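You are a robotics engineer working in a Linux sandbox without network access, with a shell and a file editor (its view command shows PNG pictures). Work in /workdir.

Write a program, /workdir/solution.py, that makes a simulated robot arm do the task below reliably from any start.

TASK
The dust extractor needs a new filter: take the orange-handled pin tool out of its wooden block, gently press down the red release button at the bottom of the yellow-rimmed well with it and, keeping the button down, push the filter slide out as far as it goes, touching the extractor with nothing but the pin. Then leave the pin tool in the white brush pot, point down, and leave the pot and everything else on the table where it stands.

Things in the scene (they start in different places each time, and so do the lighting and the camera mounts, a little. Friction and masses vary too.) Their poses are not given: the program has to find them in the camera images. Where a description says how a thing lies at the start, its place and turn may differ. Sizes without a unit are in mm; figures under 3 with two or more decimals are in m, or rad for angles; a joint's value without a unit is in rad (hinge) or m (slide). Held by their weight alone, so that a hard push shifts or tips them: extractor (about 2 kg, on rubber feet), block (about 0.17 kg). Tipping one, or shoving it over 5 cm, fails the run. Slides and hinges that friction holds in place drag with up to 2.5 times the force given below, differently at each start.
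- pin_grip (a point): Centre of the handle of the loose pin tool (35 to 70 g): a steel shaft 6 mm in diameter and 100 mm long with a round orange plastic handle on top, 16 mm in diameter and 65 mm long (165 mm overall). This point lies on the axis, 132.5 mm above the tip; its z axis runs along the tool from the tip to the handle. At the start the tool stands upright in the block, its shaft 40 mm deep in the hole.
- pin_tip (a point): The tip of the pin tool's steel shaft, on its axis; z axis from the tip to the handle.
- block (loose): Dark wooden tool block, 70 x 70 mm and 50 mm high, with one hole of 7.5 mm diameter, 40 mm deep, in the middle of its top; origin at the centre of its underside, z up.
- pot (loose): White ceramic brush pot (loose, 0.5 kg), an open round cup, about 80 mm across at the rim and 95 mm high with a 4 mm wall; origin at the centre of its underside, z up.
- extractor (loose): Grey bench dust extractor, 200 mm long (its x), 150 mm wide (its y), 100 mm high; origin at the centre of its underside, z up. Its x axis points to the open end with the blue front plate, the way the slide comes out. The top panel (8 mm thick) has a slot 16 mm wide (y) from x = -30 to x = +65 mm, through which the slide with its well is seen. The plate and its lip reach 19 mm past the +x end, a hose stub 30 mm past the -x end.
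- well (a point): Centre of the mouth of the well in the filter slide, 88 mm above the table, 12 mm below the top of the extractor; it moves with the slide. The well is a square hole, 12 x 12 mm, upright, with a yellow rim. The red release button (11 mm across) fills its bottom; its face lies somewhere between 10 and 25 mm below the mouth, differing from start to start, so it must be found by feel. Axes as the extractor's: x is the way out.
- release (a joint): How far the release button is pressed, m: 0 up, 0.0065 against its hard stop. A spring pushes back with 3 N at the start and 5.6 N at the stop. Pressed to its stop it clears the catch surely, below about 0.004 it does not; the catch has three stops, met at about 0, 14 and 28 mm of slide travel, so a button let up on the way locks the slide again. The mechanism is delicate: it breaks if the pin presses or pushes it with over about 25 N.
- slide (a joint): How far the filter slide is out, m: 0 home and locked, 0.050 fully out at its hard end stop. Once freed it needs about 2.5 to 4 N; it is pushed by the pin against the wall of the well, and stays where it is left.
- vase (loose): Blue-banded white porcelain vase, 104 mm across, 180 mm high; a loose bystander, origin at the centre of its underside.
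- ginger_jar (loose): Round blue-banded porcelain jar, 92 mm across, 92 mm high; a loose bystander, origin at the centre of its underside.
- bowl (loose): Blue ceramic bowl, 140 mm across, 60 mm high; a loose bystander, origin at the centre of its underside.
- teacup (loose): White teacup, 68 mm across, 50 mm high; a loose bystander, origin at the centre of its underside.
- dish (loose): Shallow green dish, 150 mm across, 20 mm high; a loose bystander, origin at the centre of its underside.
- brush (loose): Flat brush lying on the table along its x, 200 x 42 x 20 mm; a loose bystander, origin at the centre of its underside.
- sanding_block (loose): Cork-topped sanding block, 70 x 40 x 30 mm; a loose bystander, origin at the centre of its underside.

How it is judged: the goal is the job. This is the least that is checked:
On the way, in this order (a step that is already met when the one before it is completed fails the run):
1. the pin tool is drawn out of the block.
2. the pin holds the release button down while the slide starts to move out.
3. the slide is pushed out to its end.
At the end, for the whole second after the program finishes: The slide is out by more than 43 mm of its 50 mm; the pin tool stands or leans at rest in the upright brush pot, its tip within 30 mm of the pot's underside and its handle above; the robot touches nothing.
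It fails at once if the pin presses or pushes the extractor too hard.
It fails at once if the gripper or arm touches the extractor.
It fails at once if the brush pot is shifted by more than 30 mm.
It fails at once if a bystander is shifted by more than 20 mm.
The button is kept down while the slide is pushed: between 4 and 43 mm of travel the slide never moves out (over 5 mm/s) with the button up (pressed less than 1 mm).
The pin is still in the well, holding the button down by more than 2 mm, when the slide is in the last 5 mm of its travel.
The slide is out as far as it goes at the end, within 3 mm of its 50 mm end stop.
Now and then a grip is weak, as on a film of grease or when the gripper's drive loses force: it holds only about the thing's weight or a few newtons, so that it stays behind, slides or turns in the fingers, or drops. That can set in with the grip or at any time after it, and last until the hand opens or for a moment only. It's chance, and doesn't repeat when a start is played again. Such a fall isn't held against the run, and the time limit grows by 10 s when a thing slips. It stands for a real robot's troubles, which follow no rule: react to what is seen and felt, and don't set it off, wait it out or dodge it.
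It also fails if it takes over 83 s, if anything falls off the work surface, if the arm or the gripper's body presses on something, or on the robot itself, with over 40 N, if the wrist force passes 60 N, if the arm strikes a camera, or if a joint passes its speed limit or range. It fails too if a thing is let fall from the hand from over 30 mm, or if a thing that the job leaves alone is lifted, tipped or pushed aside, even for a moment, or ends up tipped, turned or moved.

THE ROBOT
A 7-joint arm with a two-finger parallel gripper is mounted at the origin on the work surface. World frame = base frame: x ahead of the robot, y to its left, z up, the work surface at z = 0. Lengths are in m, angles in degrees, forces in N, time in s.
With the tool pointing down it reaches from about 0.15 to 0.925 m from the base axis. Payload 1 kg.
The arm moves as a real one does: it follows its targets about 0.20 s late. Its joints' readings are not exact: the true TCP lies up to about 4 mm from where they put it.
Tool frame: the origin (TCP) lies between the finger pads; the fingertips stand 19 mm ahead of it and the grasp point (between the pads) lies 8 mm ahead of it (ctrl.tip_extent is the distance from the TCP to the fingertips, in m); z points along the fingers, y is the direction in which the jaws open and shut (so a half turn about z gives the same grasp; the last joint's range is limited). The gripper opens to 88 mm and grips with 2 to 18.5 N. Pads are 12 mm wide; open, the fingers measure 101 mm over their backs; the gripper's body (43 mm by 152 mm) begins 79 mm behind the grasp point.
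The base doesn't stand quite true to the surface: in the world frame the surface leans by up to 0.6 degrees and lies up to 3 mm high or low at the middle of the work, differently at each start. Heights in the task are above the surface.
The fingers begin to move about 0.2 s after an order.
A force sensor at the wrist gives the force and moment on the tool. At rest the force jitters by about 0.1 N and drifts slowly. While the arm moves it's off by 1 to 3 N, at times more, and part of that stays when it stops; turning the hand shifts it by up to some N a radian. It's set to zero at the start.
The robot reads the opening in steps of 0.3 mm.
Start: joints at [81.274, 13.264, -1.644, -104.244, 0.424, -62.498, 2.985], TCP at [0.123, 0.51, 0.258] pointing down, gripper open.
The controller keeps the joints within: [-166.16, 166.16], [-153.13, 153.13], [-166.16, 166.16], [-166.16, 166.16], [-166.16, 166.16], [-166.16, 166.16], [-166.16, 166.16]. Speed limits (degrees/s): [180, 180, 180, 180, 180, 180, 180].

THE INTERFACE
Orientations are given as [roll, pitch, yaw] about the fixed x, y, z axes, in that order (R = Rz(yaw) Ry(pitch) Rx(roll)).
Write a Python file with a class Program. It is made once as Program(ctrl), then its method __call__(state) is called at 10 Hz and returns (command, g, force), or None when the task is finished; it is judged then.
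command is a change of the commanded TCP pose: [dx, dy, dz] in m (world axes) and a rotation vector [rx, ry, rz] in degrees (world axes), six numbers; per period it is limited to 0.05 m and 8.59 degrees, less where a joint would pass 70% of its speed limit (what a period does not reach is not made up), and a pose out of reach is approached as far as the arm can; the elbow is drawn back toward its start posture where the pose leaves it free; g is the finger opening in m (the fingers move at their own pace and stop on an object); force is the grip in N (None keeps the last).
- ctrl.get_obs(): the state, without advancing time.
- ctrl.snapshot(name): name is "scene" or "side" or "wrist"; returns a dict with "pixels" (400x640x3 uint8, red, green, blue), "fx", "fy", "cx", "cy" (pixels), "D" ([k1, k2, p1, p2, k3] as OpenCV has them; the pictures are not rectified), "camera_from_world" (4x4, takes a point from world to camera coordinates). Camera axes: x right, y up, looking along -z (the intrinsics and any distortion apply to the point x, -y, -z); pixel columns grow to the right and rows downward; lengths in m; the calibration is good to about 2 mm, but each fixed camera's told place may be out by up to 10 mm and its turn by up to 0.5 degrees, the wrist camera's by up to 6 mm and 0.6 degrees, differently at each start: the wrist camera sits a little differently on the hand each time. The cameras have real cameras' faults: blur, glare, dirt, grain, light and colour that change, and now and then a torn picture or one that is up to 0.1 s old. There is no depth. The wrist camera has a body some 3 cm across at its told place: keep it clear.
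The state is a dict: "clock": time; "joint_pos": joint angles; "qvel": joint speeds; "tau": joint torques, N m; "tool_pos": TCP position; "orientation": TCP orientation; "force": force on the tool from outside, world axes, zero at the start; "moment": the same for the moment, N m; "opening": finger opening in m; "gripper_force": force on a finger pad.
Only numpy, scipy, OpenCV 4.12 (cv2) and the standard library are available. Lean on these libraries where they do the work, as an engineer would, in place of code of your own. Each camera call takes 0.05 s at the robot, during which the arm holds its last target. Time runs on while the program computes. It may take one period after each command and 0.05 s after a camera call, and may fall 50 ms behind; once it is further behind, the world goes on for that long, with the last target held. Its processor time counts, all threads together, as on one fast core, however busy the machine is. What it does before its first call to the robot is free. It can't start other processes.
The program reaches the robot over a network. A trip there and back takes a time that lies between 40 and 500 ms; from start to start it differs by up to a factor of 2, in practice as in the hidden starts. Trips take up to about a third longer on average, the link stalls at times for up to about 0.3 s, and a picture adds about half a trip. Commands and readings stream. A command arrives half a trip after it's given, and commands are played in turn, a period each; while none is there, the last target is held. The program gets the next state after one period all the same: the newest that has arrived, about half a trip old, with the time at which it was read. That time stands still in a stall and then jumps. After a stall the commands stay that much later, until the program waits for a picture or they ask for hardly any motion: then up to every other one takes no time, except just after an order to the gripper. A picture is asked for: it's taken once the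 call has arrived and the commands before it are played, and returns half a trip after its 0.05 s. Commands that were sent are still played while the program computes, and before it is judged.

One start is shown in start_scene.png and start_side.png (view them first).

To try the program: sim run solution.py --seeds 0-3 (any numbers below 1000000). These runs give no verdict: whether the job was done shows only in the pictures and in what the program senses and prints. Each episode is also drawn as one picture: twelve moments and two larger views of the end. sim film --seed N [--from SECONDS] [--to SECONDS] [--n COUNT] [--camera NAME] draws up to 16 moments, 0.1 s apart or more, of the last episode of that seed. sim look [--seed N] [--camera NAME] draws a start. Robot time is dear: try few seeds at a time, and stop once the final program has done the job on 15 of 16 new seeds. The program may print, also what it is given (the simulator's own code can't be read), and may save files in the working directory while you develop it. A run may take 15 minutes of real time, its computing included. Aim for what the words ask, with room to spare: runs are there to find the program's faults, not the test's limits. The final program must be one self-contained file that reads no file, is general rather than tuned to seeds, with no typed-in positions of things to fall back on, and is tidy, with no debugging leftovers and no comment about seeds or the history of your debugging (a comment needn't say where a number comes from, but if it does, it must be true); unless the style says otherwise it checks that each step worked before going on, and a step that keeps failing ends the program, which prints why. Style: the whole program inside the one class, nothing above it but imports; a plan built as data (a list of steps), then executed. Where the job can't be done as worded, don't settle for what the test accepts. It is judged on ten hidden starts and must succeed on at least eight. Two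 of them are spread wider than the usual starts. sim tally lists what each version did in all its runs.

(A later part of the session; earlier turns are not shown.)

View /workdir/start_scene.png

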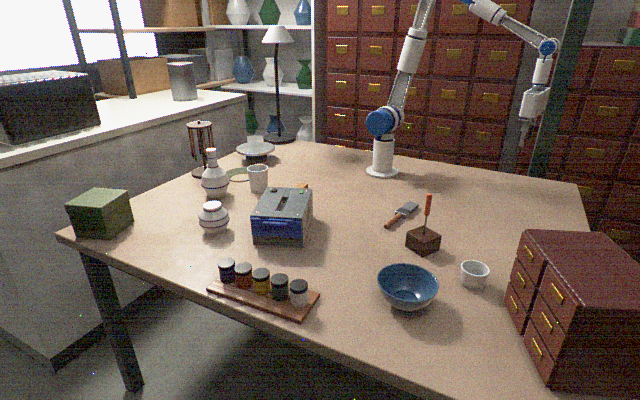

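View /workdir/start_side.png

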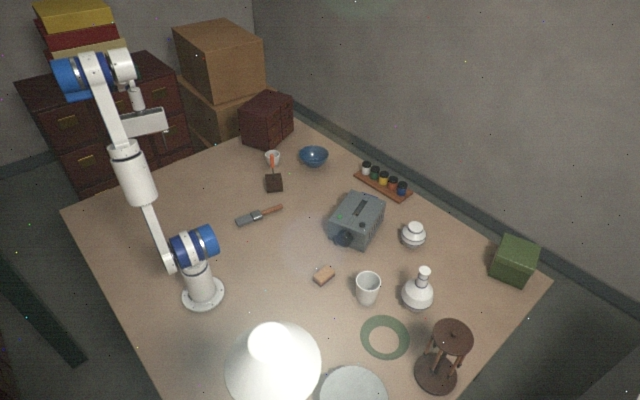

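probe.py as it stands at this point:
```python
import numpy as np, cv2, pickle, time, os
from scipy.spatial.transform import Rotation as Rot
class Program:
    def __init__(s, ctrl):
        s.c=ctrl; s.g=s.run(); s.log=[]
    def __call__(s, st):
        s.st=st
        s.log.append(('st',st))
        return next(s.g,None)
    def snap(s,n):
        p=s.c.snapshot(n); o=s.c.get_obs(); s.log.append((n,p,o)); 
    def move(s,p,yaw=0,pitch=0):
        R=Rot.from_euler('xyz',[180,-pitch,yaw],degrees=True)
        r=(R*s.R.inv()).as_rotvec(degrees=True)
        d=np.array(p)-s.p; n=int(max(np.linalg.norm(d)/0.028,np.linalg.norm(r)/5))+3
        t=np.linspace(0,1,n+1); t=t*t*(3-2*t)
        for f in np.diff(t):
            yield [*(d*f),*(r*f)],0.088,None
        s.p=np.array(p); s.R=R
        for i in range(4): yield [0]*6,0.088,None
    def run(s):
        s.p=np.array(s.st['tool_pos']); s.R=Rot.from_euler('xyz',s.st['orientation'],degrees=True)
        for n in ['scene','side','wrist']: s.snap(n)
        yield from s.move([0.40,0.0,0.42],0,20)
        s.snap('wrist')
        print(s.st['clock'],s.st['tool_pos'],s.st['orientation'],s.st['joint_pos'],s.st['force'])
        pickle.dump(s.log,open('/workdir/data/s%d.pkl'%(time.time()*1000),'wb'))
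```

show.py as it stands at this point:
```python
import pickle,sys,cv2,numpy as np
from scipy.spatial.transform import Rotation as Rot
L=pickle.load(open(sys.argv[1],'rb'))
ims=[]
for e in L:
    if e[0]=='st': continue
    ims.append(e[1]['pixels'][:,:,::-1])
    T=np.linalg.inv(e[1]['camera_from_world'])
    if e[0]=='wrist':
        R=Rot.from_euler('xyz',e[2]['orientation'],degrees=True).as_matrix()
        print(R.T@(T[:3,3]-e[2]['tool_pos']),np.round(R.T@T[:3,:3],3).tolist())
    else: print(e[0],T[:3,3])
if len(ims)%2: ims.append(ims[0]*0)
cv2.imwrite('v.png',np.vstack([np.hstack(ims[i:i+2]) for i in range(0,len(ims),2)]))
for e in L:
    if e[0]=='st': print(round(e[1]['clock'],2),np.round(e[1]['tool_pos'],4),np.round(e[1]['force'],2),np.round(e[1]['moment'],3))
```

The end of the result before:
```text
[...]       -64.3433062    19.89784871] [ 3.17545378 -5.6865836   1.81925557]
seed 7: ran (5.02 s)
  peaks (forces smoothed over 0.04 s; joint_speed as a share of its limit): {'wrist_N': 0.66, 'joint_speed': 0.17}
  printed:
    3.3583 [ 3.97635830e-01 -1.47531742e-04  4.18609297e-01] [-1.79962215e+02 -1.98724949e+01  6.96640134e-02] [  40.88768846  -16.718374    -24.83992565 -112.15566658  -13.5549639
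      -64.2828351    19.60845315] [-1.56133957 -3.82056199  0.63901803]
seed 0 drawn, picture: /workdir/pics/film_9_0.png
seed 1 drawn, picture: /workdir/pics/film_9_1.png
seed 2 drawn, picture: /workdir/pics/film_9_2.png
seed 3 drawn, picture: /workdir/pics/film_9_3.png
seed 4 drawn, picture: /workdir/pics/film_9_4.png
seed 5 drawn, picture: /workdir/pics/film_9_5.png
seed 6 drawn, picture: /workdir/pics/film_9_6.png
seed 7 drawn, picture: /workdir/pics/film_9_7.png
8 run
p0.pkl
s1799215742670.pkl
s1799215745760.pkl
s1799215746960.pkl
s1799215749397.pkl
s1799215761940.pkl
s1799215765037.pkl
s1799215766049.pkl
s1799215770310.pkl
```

```bash
cd /workdir; cat > sv.py <<'E'
import pickle,glob,cv2,numpy as np
from scipy.spatial.transform import Rotation as Rot
rows=[]
for f in sorted(glob.glob('data/s1*.pkl')):
    L=[e for e in pickle.load(open(f,'rb')) if e[0]!='st']
    rows.append(np.hstack([L[i][1]['pixels'][:,:,::-1] for i in (0,1,3)]))
    e=L[2];T=np.linalg.inv(e[1]['camera_from_world']);R=Rot.from_euler('xyz',e[2]['orientation'],degrees=True).as_matrix()
    print(f,L[3][2]['joint_pos'][0],np.round(R.T@(T[:3,3]-e[2]['tool_pos']),4),np.round(Rot.from_matrix(R.T@T[:3,:3]).as_euler('xyz',degrees=True),2),[e[1][k] for k in('fx','fy','cx','cy','D')],[x[2]['clock'] for x in L])
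cv2.imwrite('v.png',np.vstack(rows[:4]));cv2.imwrite('v2.png',np.vstack(rows[4:]))
E
python3 sv.py
```

View /workdir/v.png

View /workdir/v2.png

```text
data/s1799215742670.pkl 36.63712865826357 [ 0.0742  0.0089 -0.1288] [1.6368e+02 2.0000e-02 9.0020e+01] [224.79999999999998, 240.46666666666664, 321.8333333333333, 180.83333333333334, array([0., 0., 0., 0., 0.])] [0.2167, 0.5417, 0.8667, 3.9917]
data/s1799215745760.pkl 36.929325238534965 [ 0.0742  0.0089 -0.1288] [1.6368e+02 2.0000e-02 9.0020e+01] [224.79999999999998, 240.46666666666664, 321.8333333333333, 180.83333333333334, array([0., 0., 0., 0., 0.])] [0.1667, 0.3917, 0.6167, 3.6333]
data/s1799215746960.pkl 36.56548323545195 [ 0.0742  0.0089 -0.1288] [1.6368e+02 2.0000e-02 9.0020e+01] [224.79999999999998, 240.46666666666664, 321.8333333333333, 180.83333333333334, array([0., 0., 0., 0., 0.])] [0.2667, 0.55, 0.8833, 3.9917]
data/s1799215749397.pkl 36.75640735710501 [ 0.0742  0.0089 -0.1288] [1.6368e+02 2.0000e-02 9.0020e+01] [224.79999999999998, 240.46666666666664, 321.8333333333333, 180.83333333333334, array([0., 0., 0., 0., 0.])] [0.175, 0.4417, 0.675, 3.7417]
data/s1799215761940.pkl 36.68034402151228 [ 0.0742  0.0089 -0.1288] [1.6368e+02 2.0000e-02 9.0020e+01] [224.79999999999998, 240.46666666666664, 321.8333333333333, 180.83333333333334, array([0., 0., 0., 0., 0.])] [0.2, 0.4333, 0.6667, 3.7333]
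data/s1799215765037.pkl 36.79048770534604 [ 0.0742  0.0089 -0.1288] [1.6368e+02 2.0000e-02 9.0020e+01] [224.79999999999998, 240.46666666666664, 321.8333333333333, 180.83333333333334, array([0., 0., 0., 0., 0.])] [0.1583, 0.3833, 0.5833, 3.7333]
data/s1799215766049.pkl 36.60332144480373 [ 0.0742  0.0089 -0.1288] [1.6368e+02 2.0000e-02 9.0020e+01] [224.79999999999998, 240.46666666666664, 321.8333333333333, 180.83333333333334, array([0., 0., 0., 0., 0.])] [0.1167, 0.525, 0.7583, 3.8667]
data/s1799215770310.pkl 36.842218173096946 [ 0.0742  0.0089 -0.1288] [1.6368e+02 2.0000e-02 9.0020e+01] [224.79999999999998, 240.46666666666664, 321.8333333333333, 180.83333333333334, array([0., 0., 0., 0., 0.])] [0.1417, 0.3583, 0.5417, 3.6667]
```

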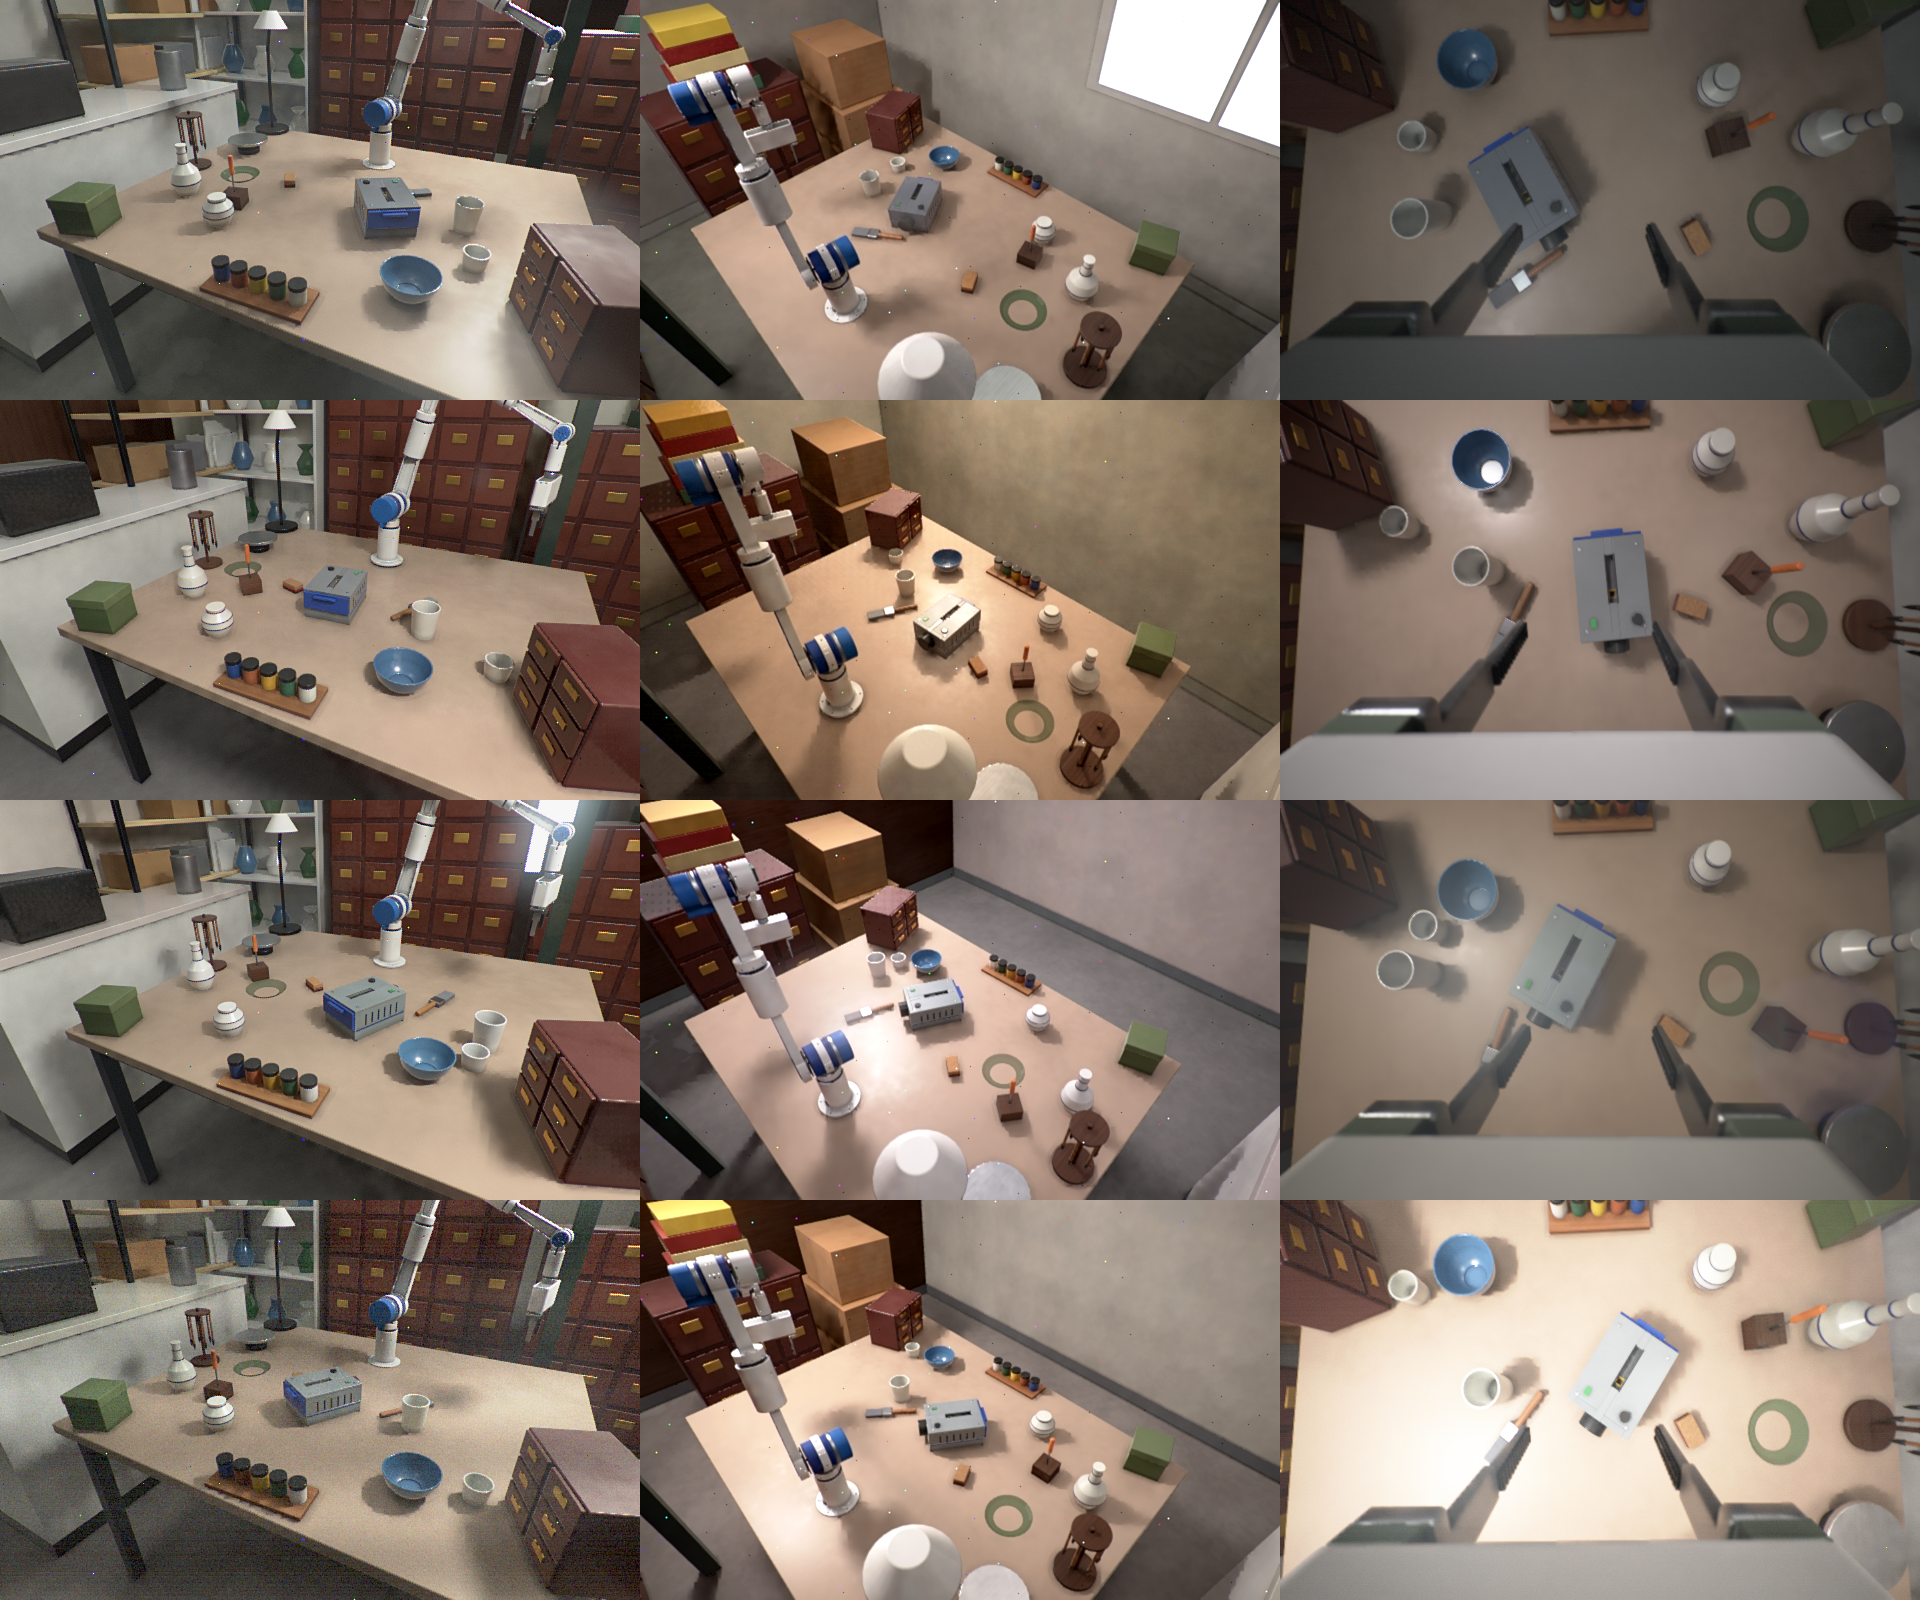

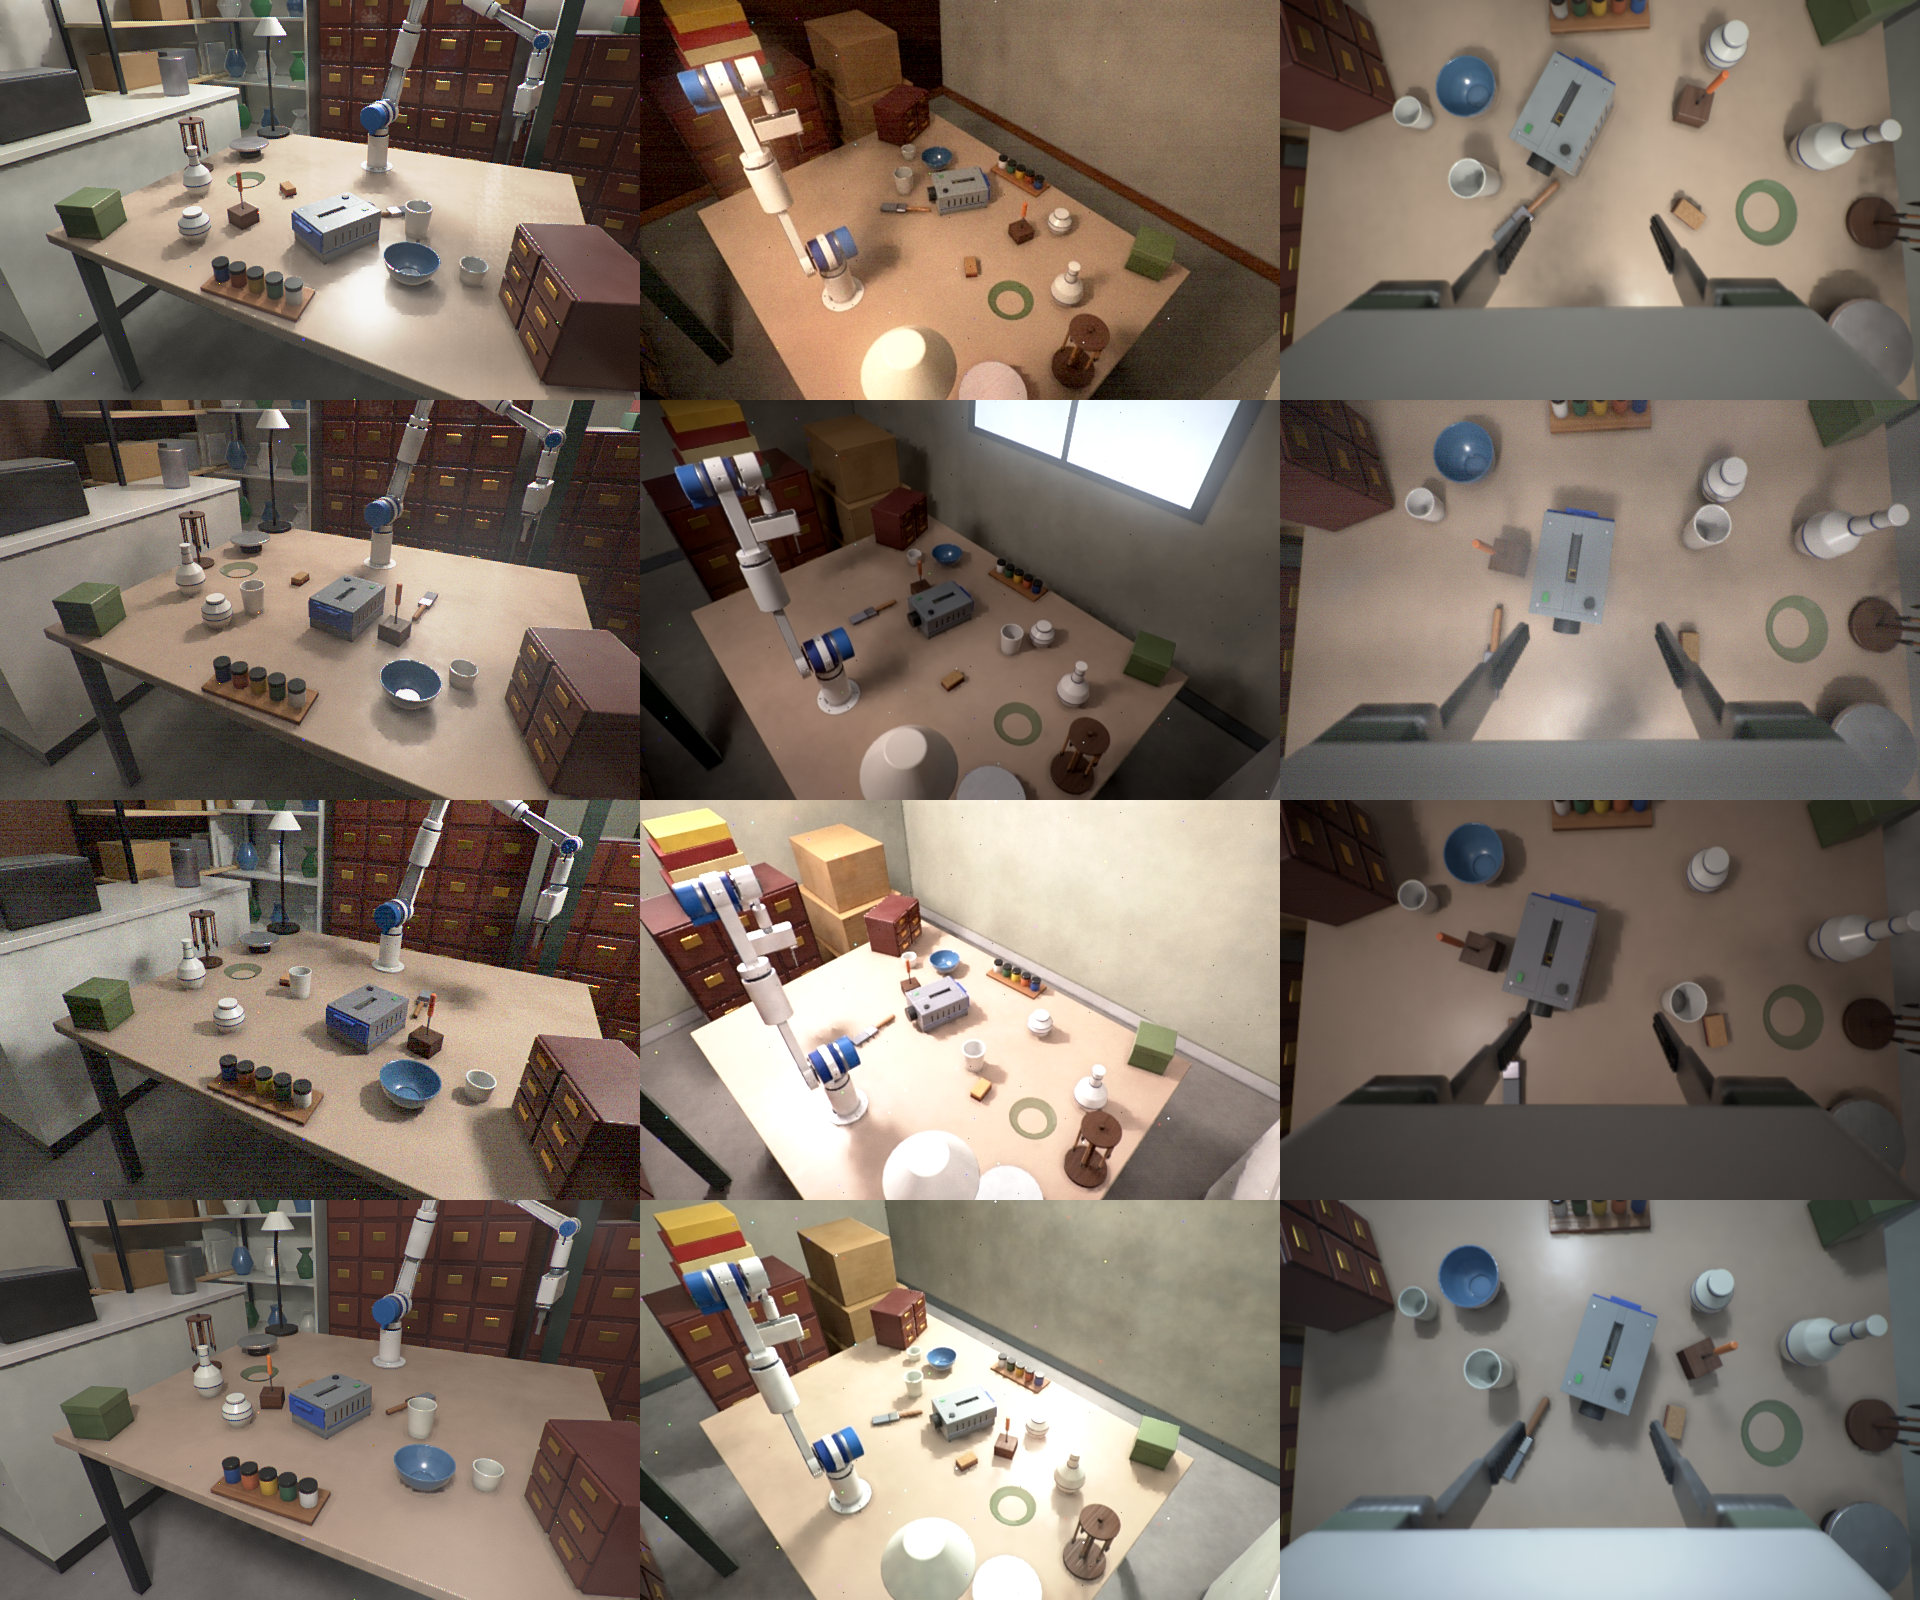

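```bash
cd /workdir; cat > t.py <<'E'
import pickle,glob,cv2,numpy as np
L=[e for e in pickle.load(open('data/s1799215742670.pkl','rb')) if e[0]!='st']
p=L[3][1]
def bp(p,u,v,z):
    T=np.linalg.inv(p['camera_from_world']); d=T[:3,:3]@[(u-p['cx'])/p['fx'],-(v-p['cy'])/p['fy'],-1]
    return T[:3,3]+d*(z-T[2,3])/d[2]
print(bp(p,492,116,.173),bp(p,469,124,.11),bp(p,244,196,.088),bp(p,129,218,.095),bp(p,226,163,.1),bp(p,246,200,.1))
im=p['pixels'][:,:,::-1]
cv2.imwrite('v.png',cv2.resize(cv2.convertScaleAbs(im,alpha=2),None,fx=3,fy=3,interpolation=cv2.INTER_CUBIC))
E
python3 t.py
```

View /workdir/v.png

```text
[ 0.55904379 -0.31286731  0.173     ] [ 0.56474724 -0.31315521  0.11      ] [0.42608717 0.1567566  0.088     ] [0.38342926 0.39293893 0.095     ] [0.49047131 0.1916812  0.1       ] [0.41832868 0.14829423 0.1       ]
```

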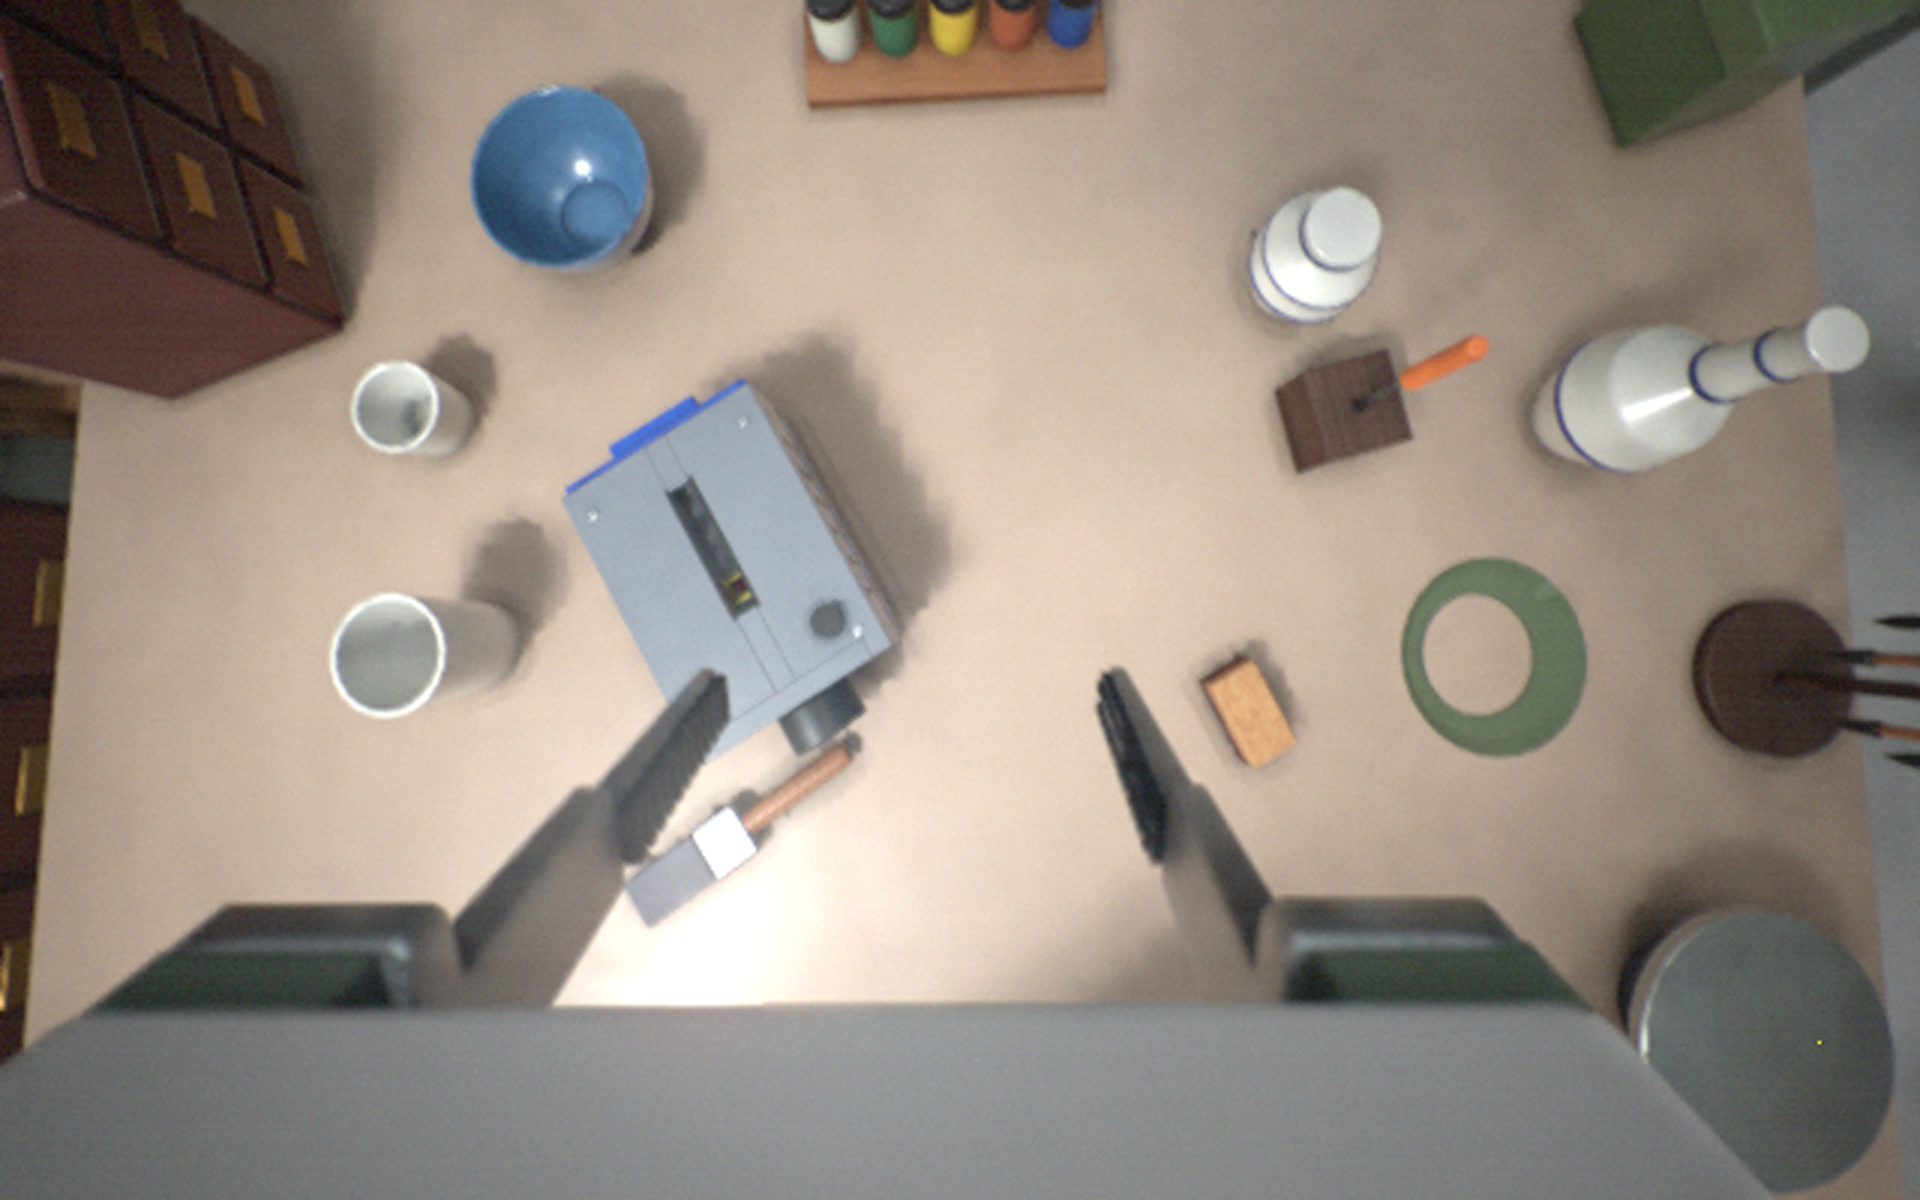

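```bash
cd /workdir; cat > probe.py <<'E'
import numpy as np, cv2, pickle, time, os
from scipy.spatial.transform import Rotation as Rot
class Program:
    def __init__(s, ctrl):
        s.c=ctrl; s.gen=s.run(); s.log=[]; s.g=0.088; s.f=None
    def __call__(s, st):
        s.st=st
        s.log.append(('st',st,s.p.copy() if hasattr(s,'p') else None))
        return next(s.gen,None)
    def snap(s,n='wrist'):
        p=s.c.snapshot(n); o=s.c.get_obs(); s.log.append((n,p,o)); return p
    def wait(s,n):
        for i in range(n): yield [0]*6,s.g,s.f
    def move(s,p,yaw=0,pitch=0,v=0.028,w=7):
        R=Rot.from_euler('xyz',[180,-pitch,yaw],degrees=True)
        r=(R*s.R.inv()).as_rotvec(degrees=True)
        d=np.array(p)-s.p; n=int(max(np.linalg.norm(d)/v,np.linalg.norm(r)/5))+3
        t=np.linspace(0,1,n+1); t=t*t*(3-2*t)
        for f in np.diff(t):
            s.p=s.p+d*f
            yield [*(d*f),*(r*f)],s.g,s.f
        s.R=R
        yield from s.wait(w)
    def pin(s):
        p=s.snap(); im=cv2.GaussianBlur(p['pixels'].astype(np.float32),(0,0),1)+5
        m=((im[...,0]-im[...,2])/im.sum(2)>0.33).astype(np.uint8)
        n,l,st,c=cv2.connectedComponentsWithStats(m)
        k=1+np.argmax(st[1:,4]/(1+np.hypot(*(c[1:]-[310,200]).T)/20)); u,v=c[k]
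        T=np.linalg.inv(p['camera_from_world']); d=T[:3,:3]@[(u-p['cx'])/p['fx'],-(v-p['cy'])/p['fy'],-1]
        q=T[:3,3]+d*(0.147-T[2,3])/d[2]; print(u,v,q); return q
    def run(s):
        s.p=np.array(s.st['tool_pos']); s.R=Rot.from_euler('xyz',s.st['orientation'],degrees=True)
        s.snap(); s.g=0.04; yield from s.wait(12); s.snap(); s.g=0.0; yield from s.wait(12); s.snap(); s.g=0.088
        yield from s.move([0.33,0.35,0.25],45); s.snap()
        w=np.array([0.426,0.157,0.2])
        for yaw in (118,28,-62):
            u=np.array([np.cos(np.radians(yaw)),np.sin(np.radians(yaw)),0])
            yield from s.move(w-0.0745*u,yaw); s.snap()
        yield from s.move([0.5,0.0,0.26],-62,w=0)
        yield from s.move([0.56,-0.313,0.24],-119); a=s.pin()
        yield from s.move([0.56,-0.313,0.24],-29); s.pin()
        yield from s.move([0.56,-0.313,0.24],61); b=s.pin()
        q=(a+b)/2; s.g=0.04
        yield from s.move([q[0],q[1],0.205],61); s.snap()
        yield from s.move([q[0],q[1],0.128],61,v=0.01); s.snap()
        s.g=0; s.f=18.5
        yield from s.wait(12); s.snap()
        yield from s.move([q[0],q[1],0.26],61,v=0.007); s.snap()
        u=np.array([np.cos(np.radians(118)),np.sin(np.radians(118)),0])
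        w[2]=0.24
        yield from s.move(w-0.0745*u+[0,0,.02],118); s.snap()
        yield from s.move(w,118); s.snap(); s.snap('scene');s.snap('side')
        pickle.dump(s.log,open('/workdir/data/p1.pkl','wb'))
E
sim run probe.py --seeds 1; cat > show.py <<'E'
import pickle,sys,cv2,numpy as np
L=pickle.load(open(sys.argv[1],'rb'))
ims=[e[1]['pixels'][:,:,::-1] for e in L if e[0]in('wrist','scene','side')]
ims=[cv2.convertScaleAbs(i,alpha=130/np.median(i)) for i in ims]
if len(sys.argv)>2: ims=ims[int(sys.argv[2]):int(sys.argv[3])]
ims=[cv2.putText(i,str(k),(5,20),0,.7,(0,255,255),2) for k,i in enumerate(ims)]
while len(ims)%3: ims.append(ims[0]*0)
cv2.imwrite('v.png',np.vstack([np.hstack(ims[i:i+3]) for i in range(0,len(ims),3)]))
E
python3 show.py data/p1.pkl
```

View /workdir/v.png

```text
seed 1: stopped at 18.21 s: the program stopped with an error, or used up its computing time (18.21 s)
  peaks (forces smoothed over 0.04 s; joint_speed as a share of its limit): {'wrist_N': 0.43, 'joint_speed': 0.53}
  printed:
    Traceback (most recent call last):
      File "/workdir/probe.py", line 9, in __call__
        return next(s.gen,None)
      File "/workdir/probe.py", line 40, in run
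        yield from s.move([0.56,-0.313,0.24],-119); a=s.pin()
                                                      ~~~~~^^
      File "/workdir/probe.py", line 28, in pin
        k=1+np.argmax(st[1:,4]/(1+np.hypot(*(c[1:]-[310,200]).T)/20)); u,v=c[k]
            ~~~~~~~~~^^^^^^^^^^^^^^^^^^^^^^^^^^^^^^^^^^^^^^^^^^^^^^^^
    ValueError: attempt to get argmax of an empty sequence
seed 1 drawn, picture: /workdir/pics/film_10_1.png
1 run
Traceback (most recent call last):
  File "/workdir/show.py", line 2, in <module>
    L=pickle.load(open(sys.argv[1],'rb'))
                  ~~~~^^^^^^^^^^^^^^^^^^
FileNotFoundError: [Errno 2] No such file or directory: 'data/p1.pkl'
```

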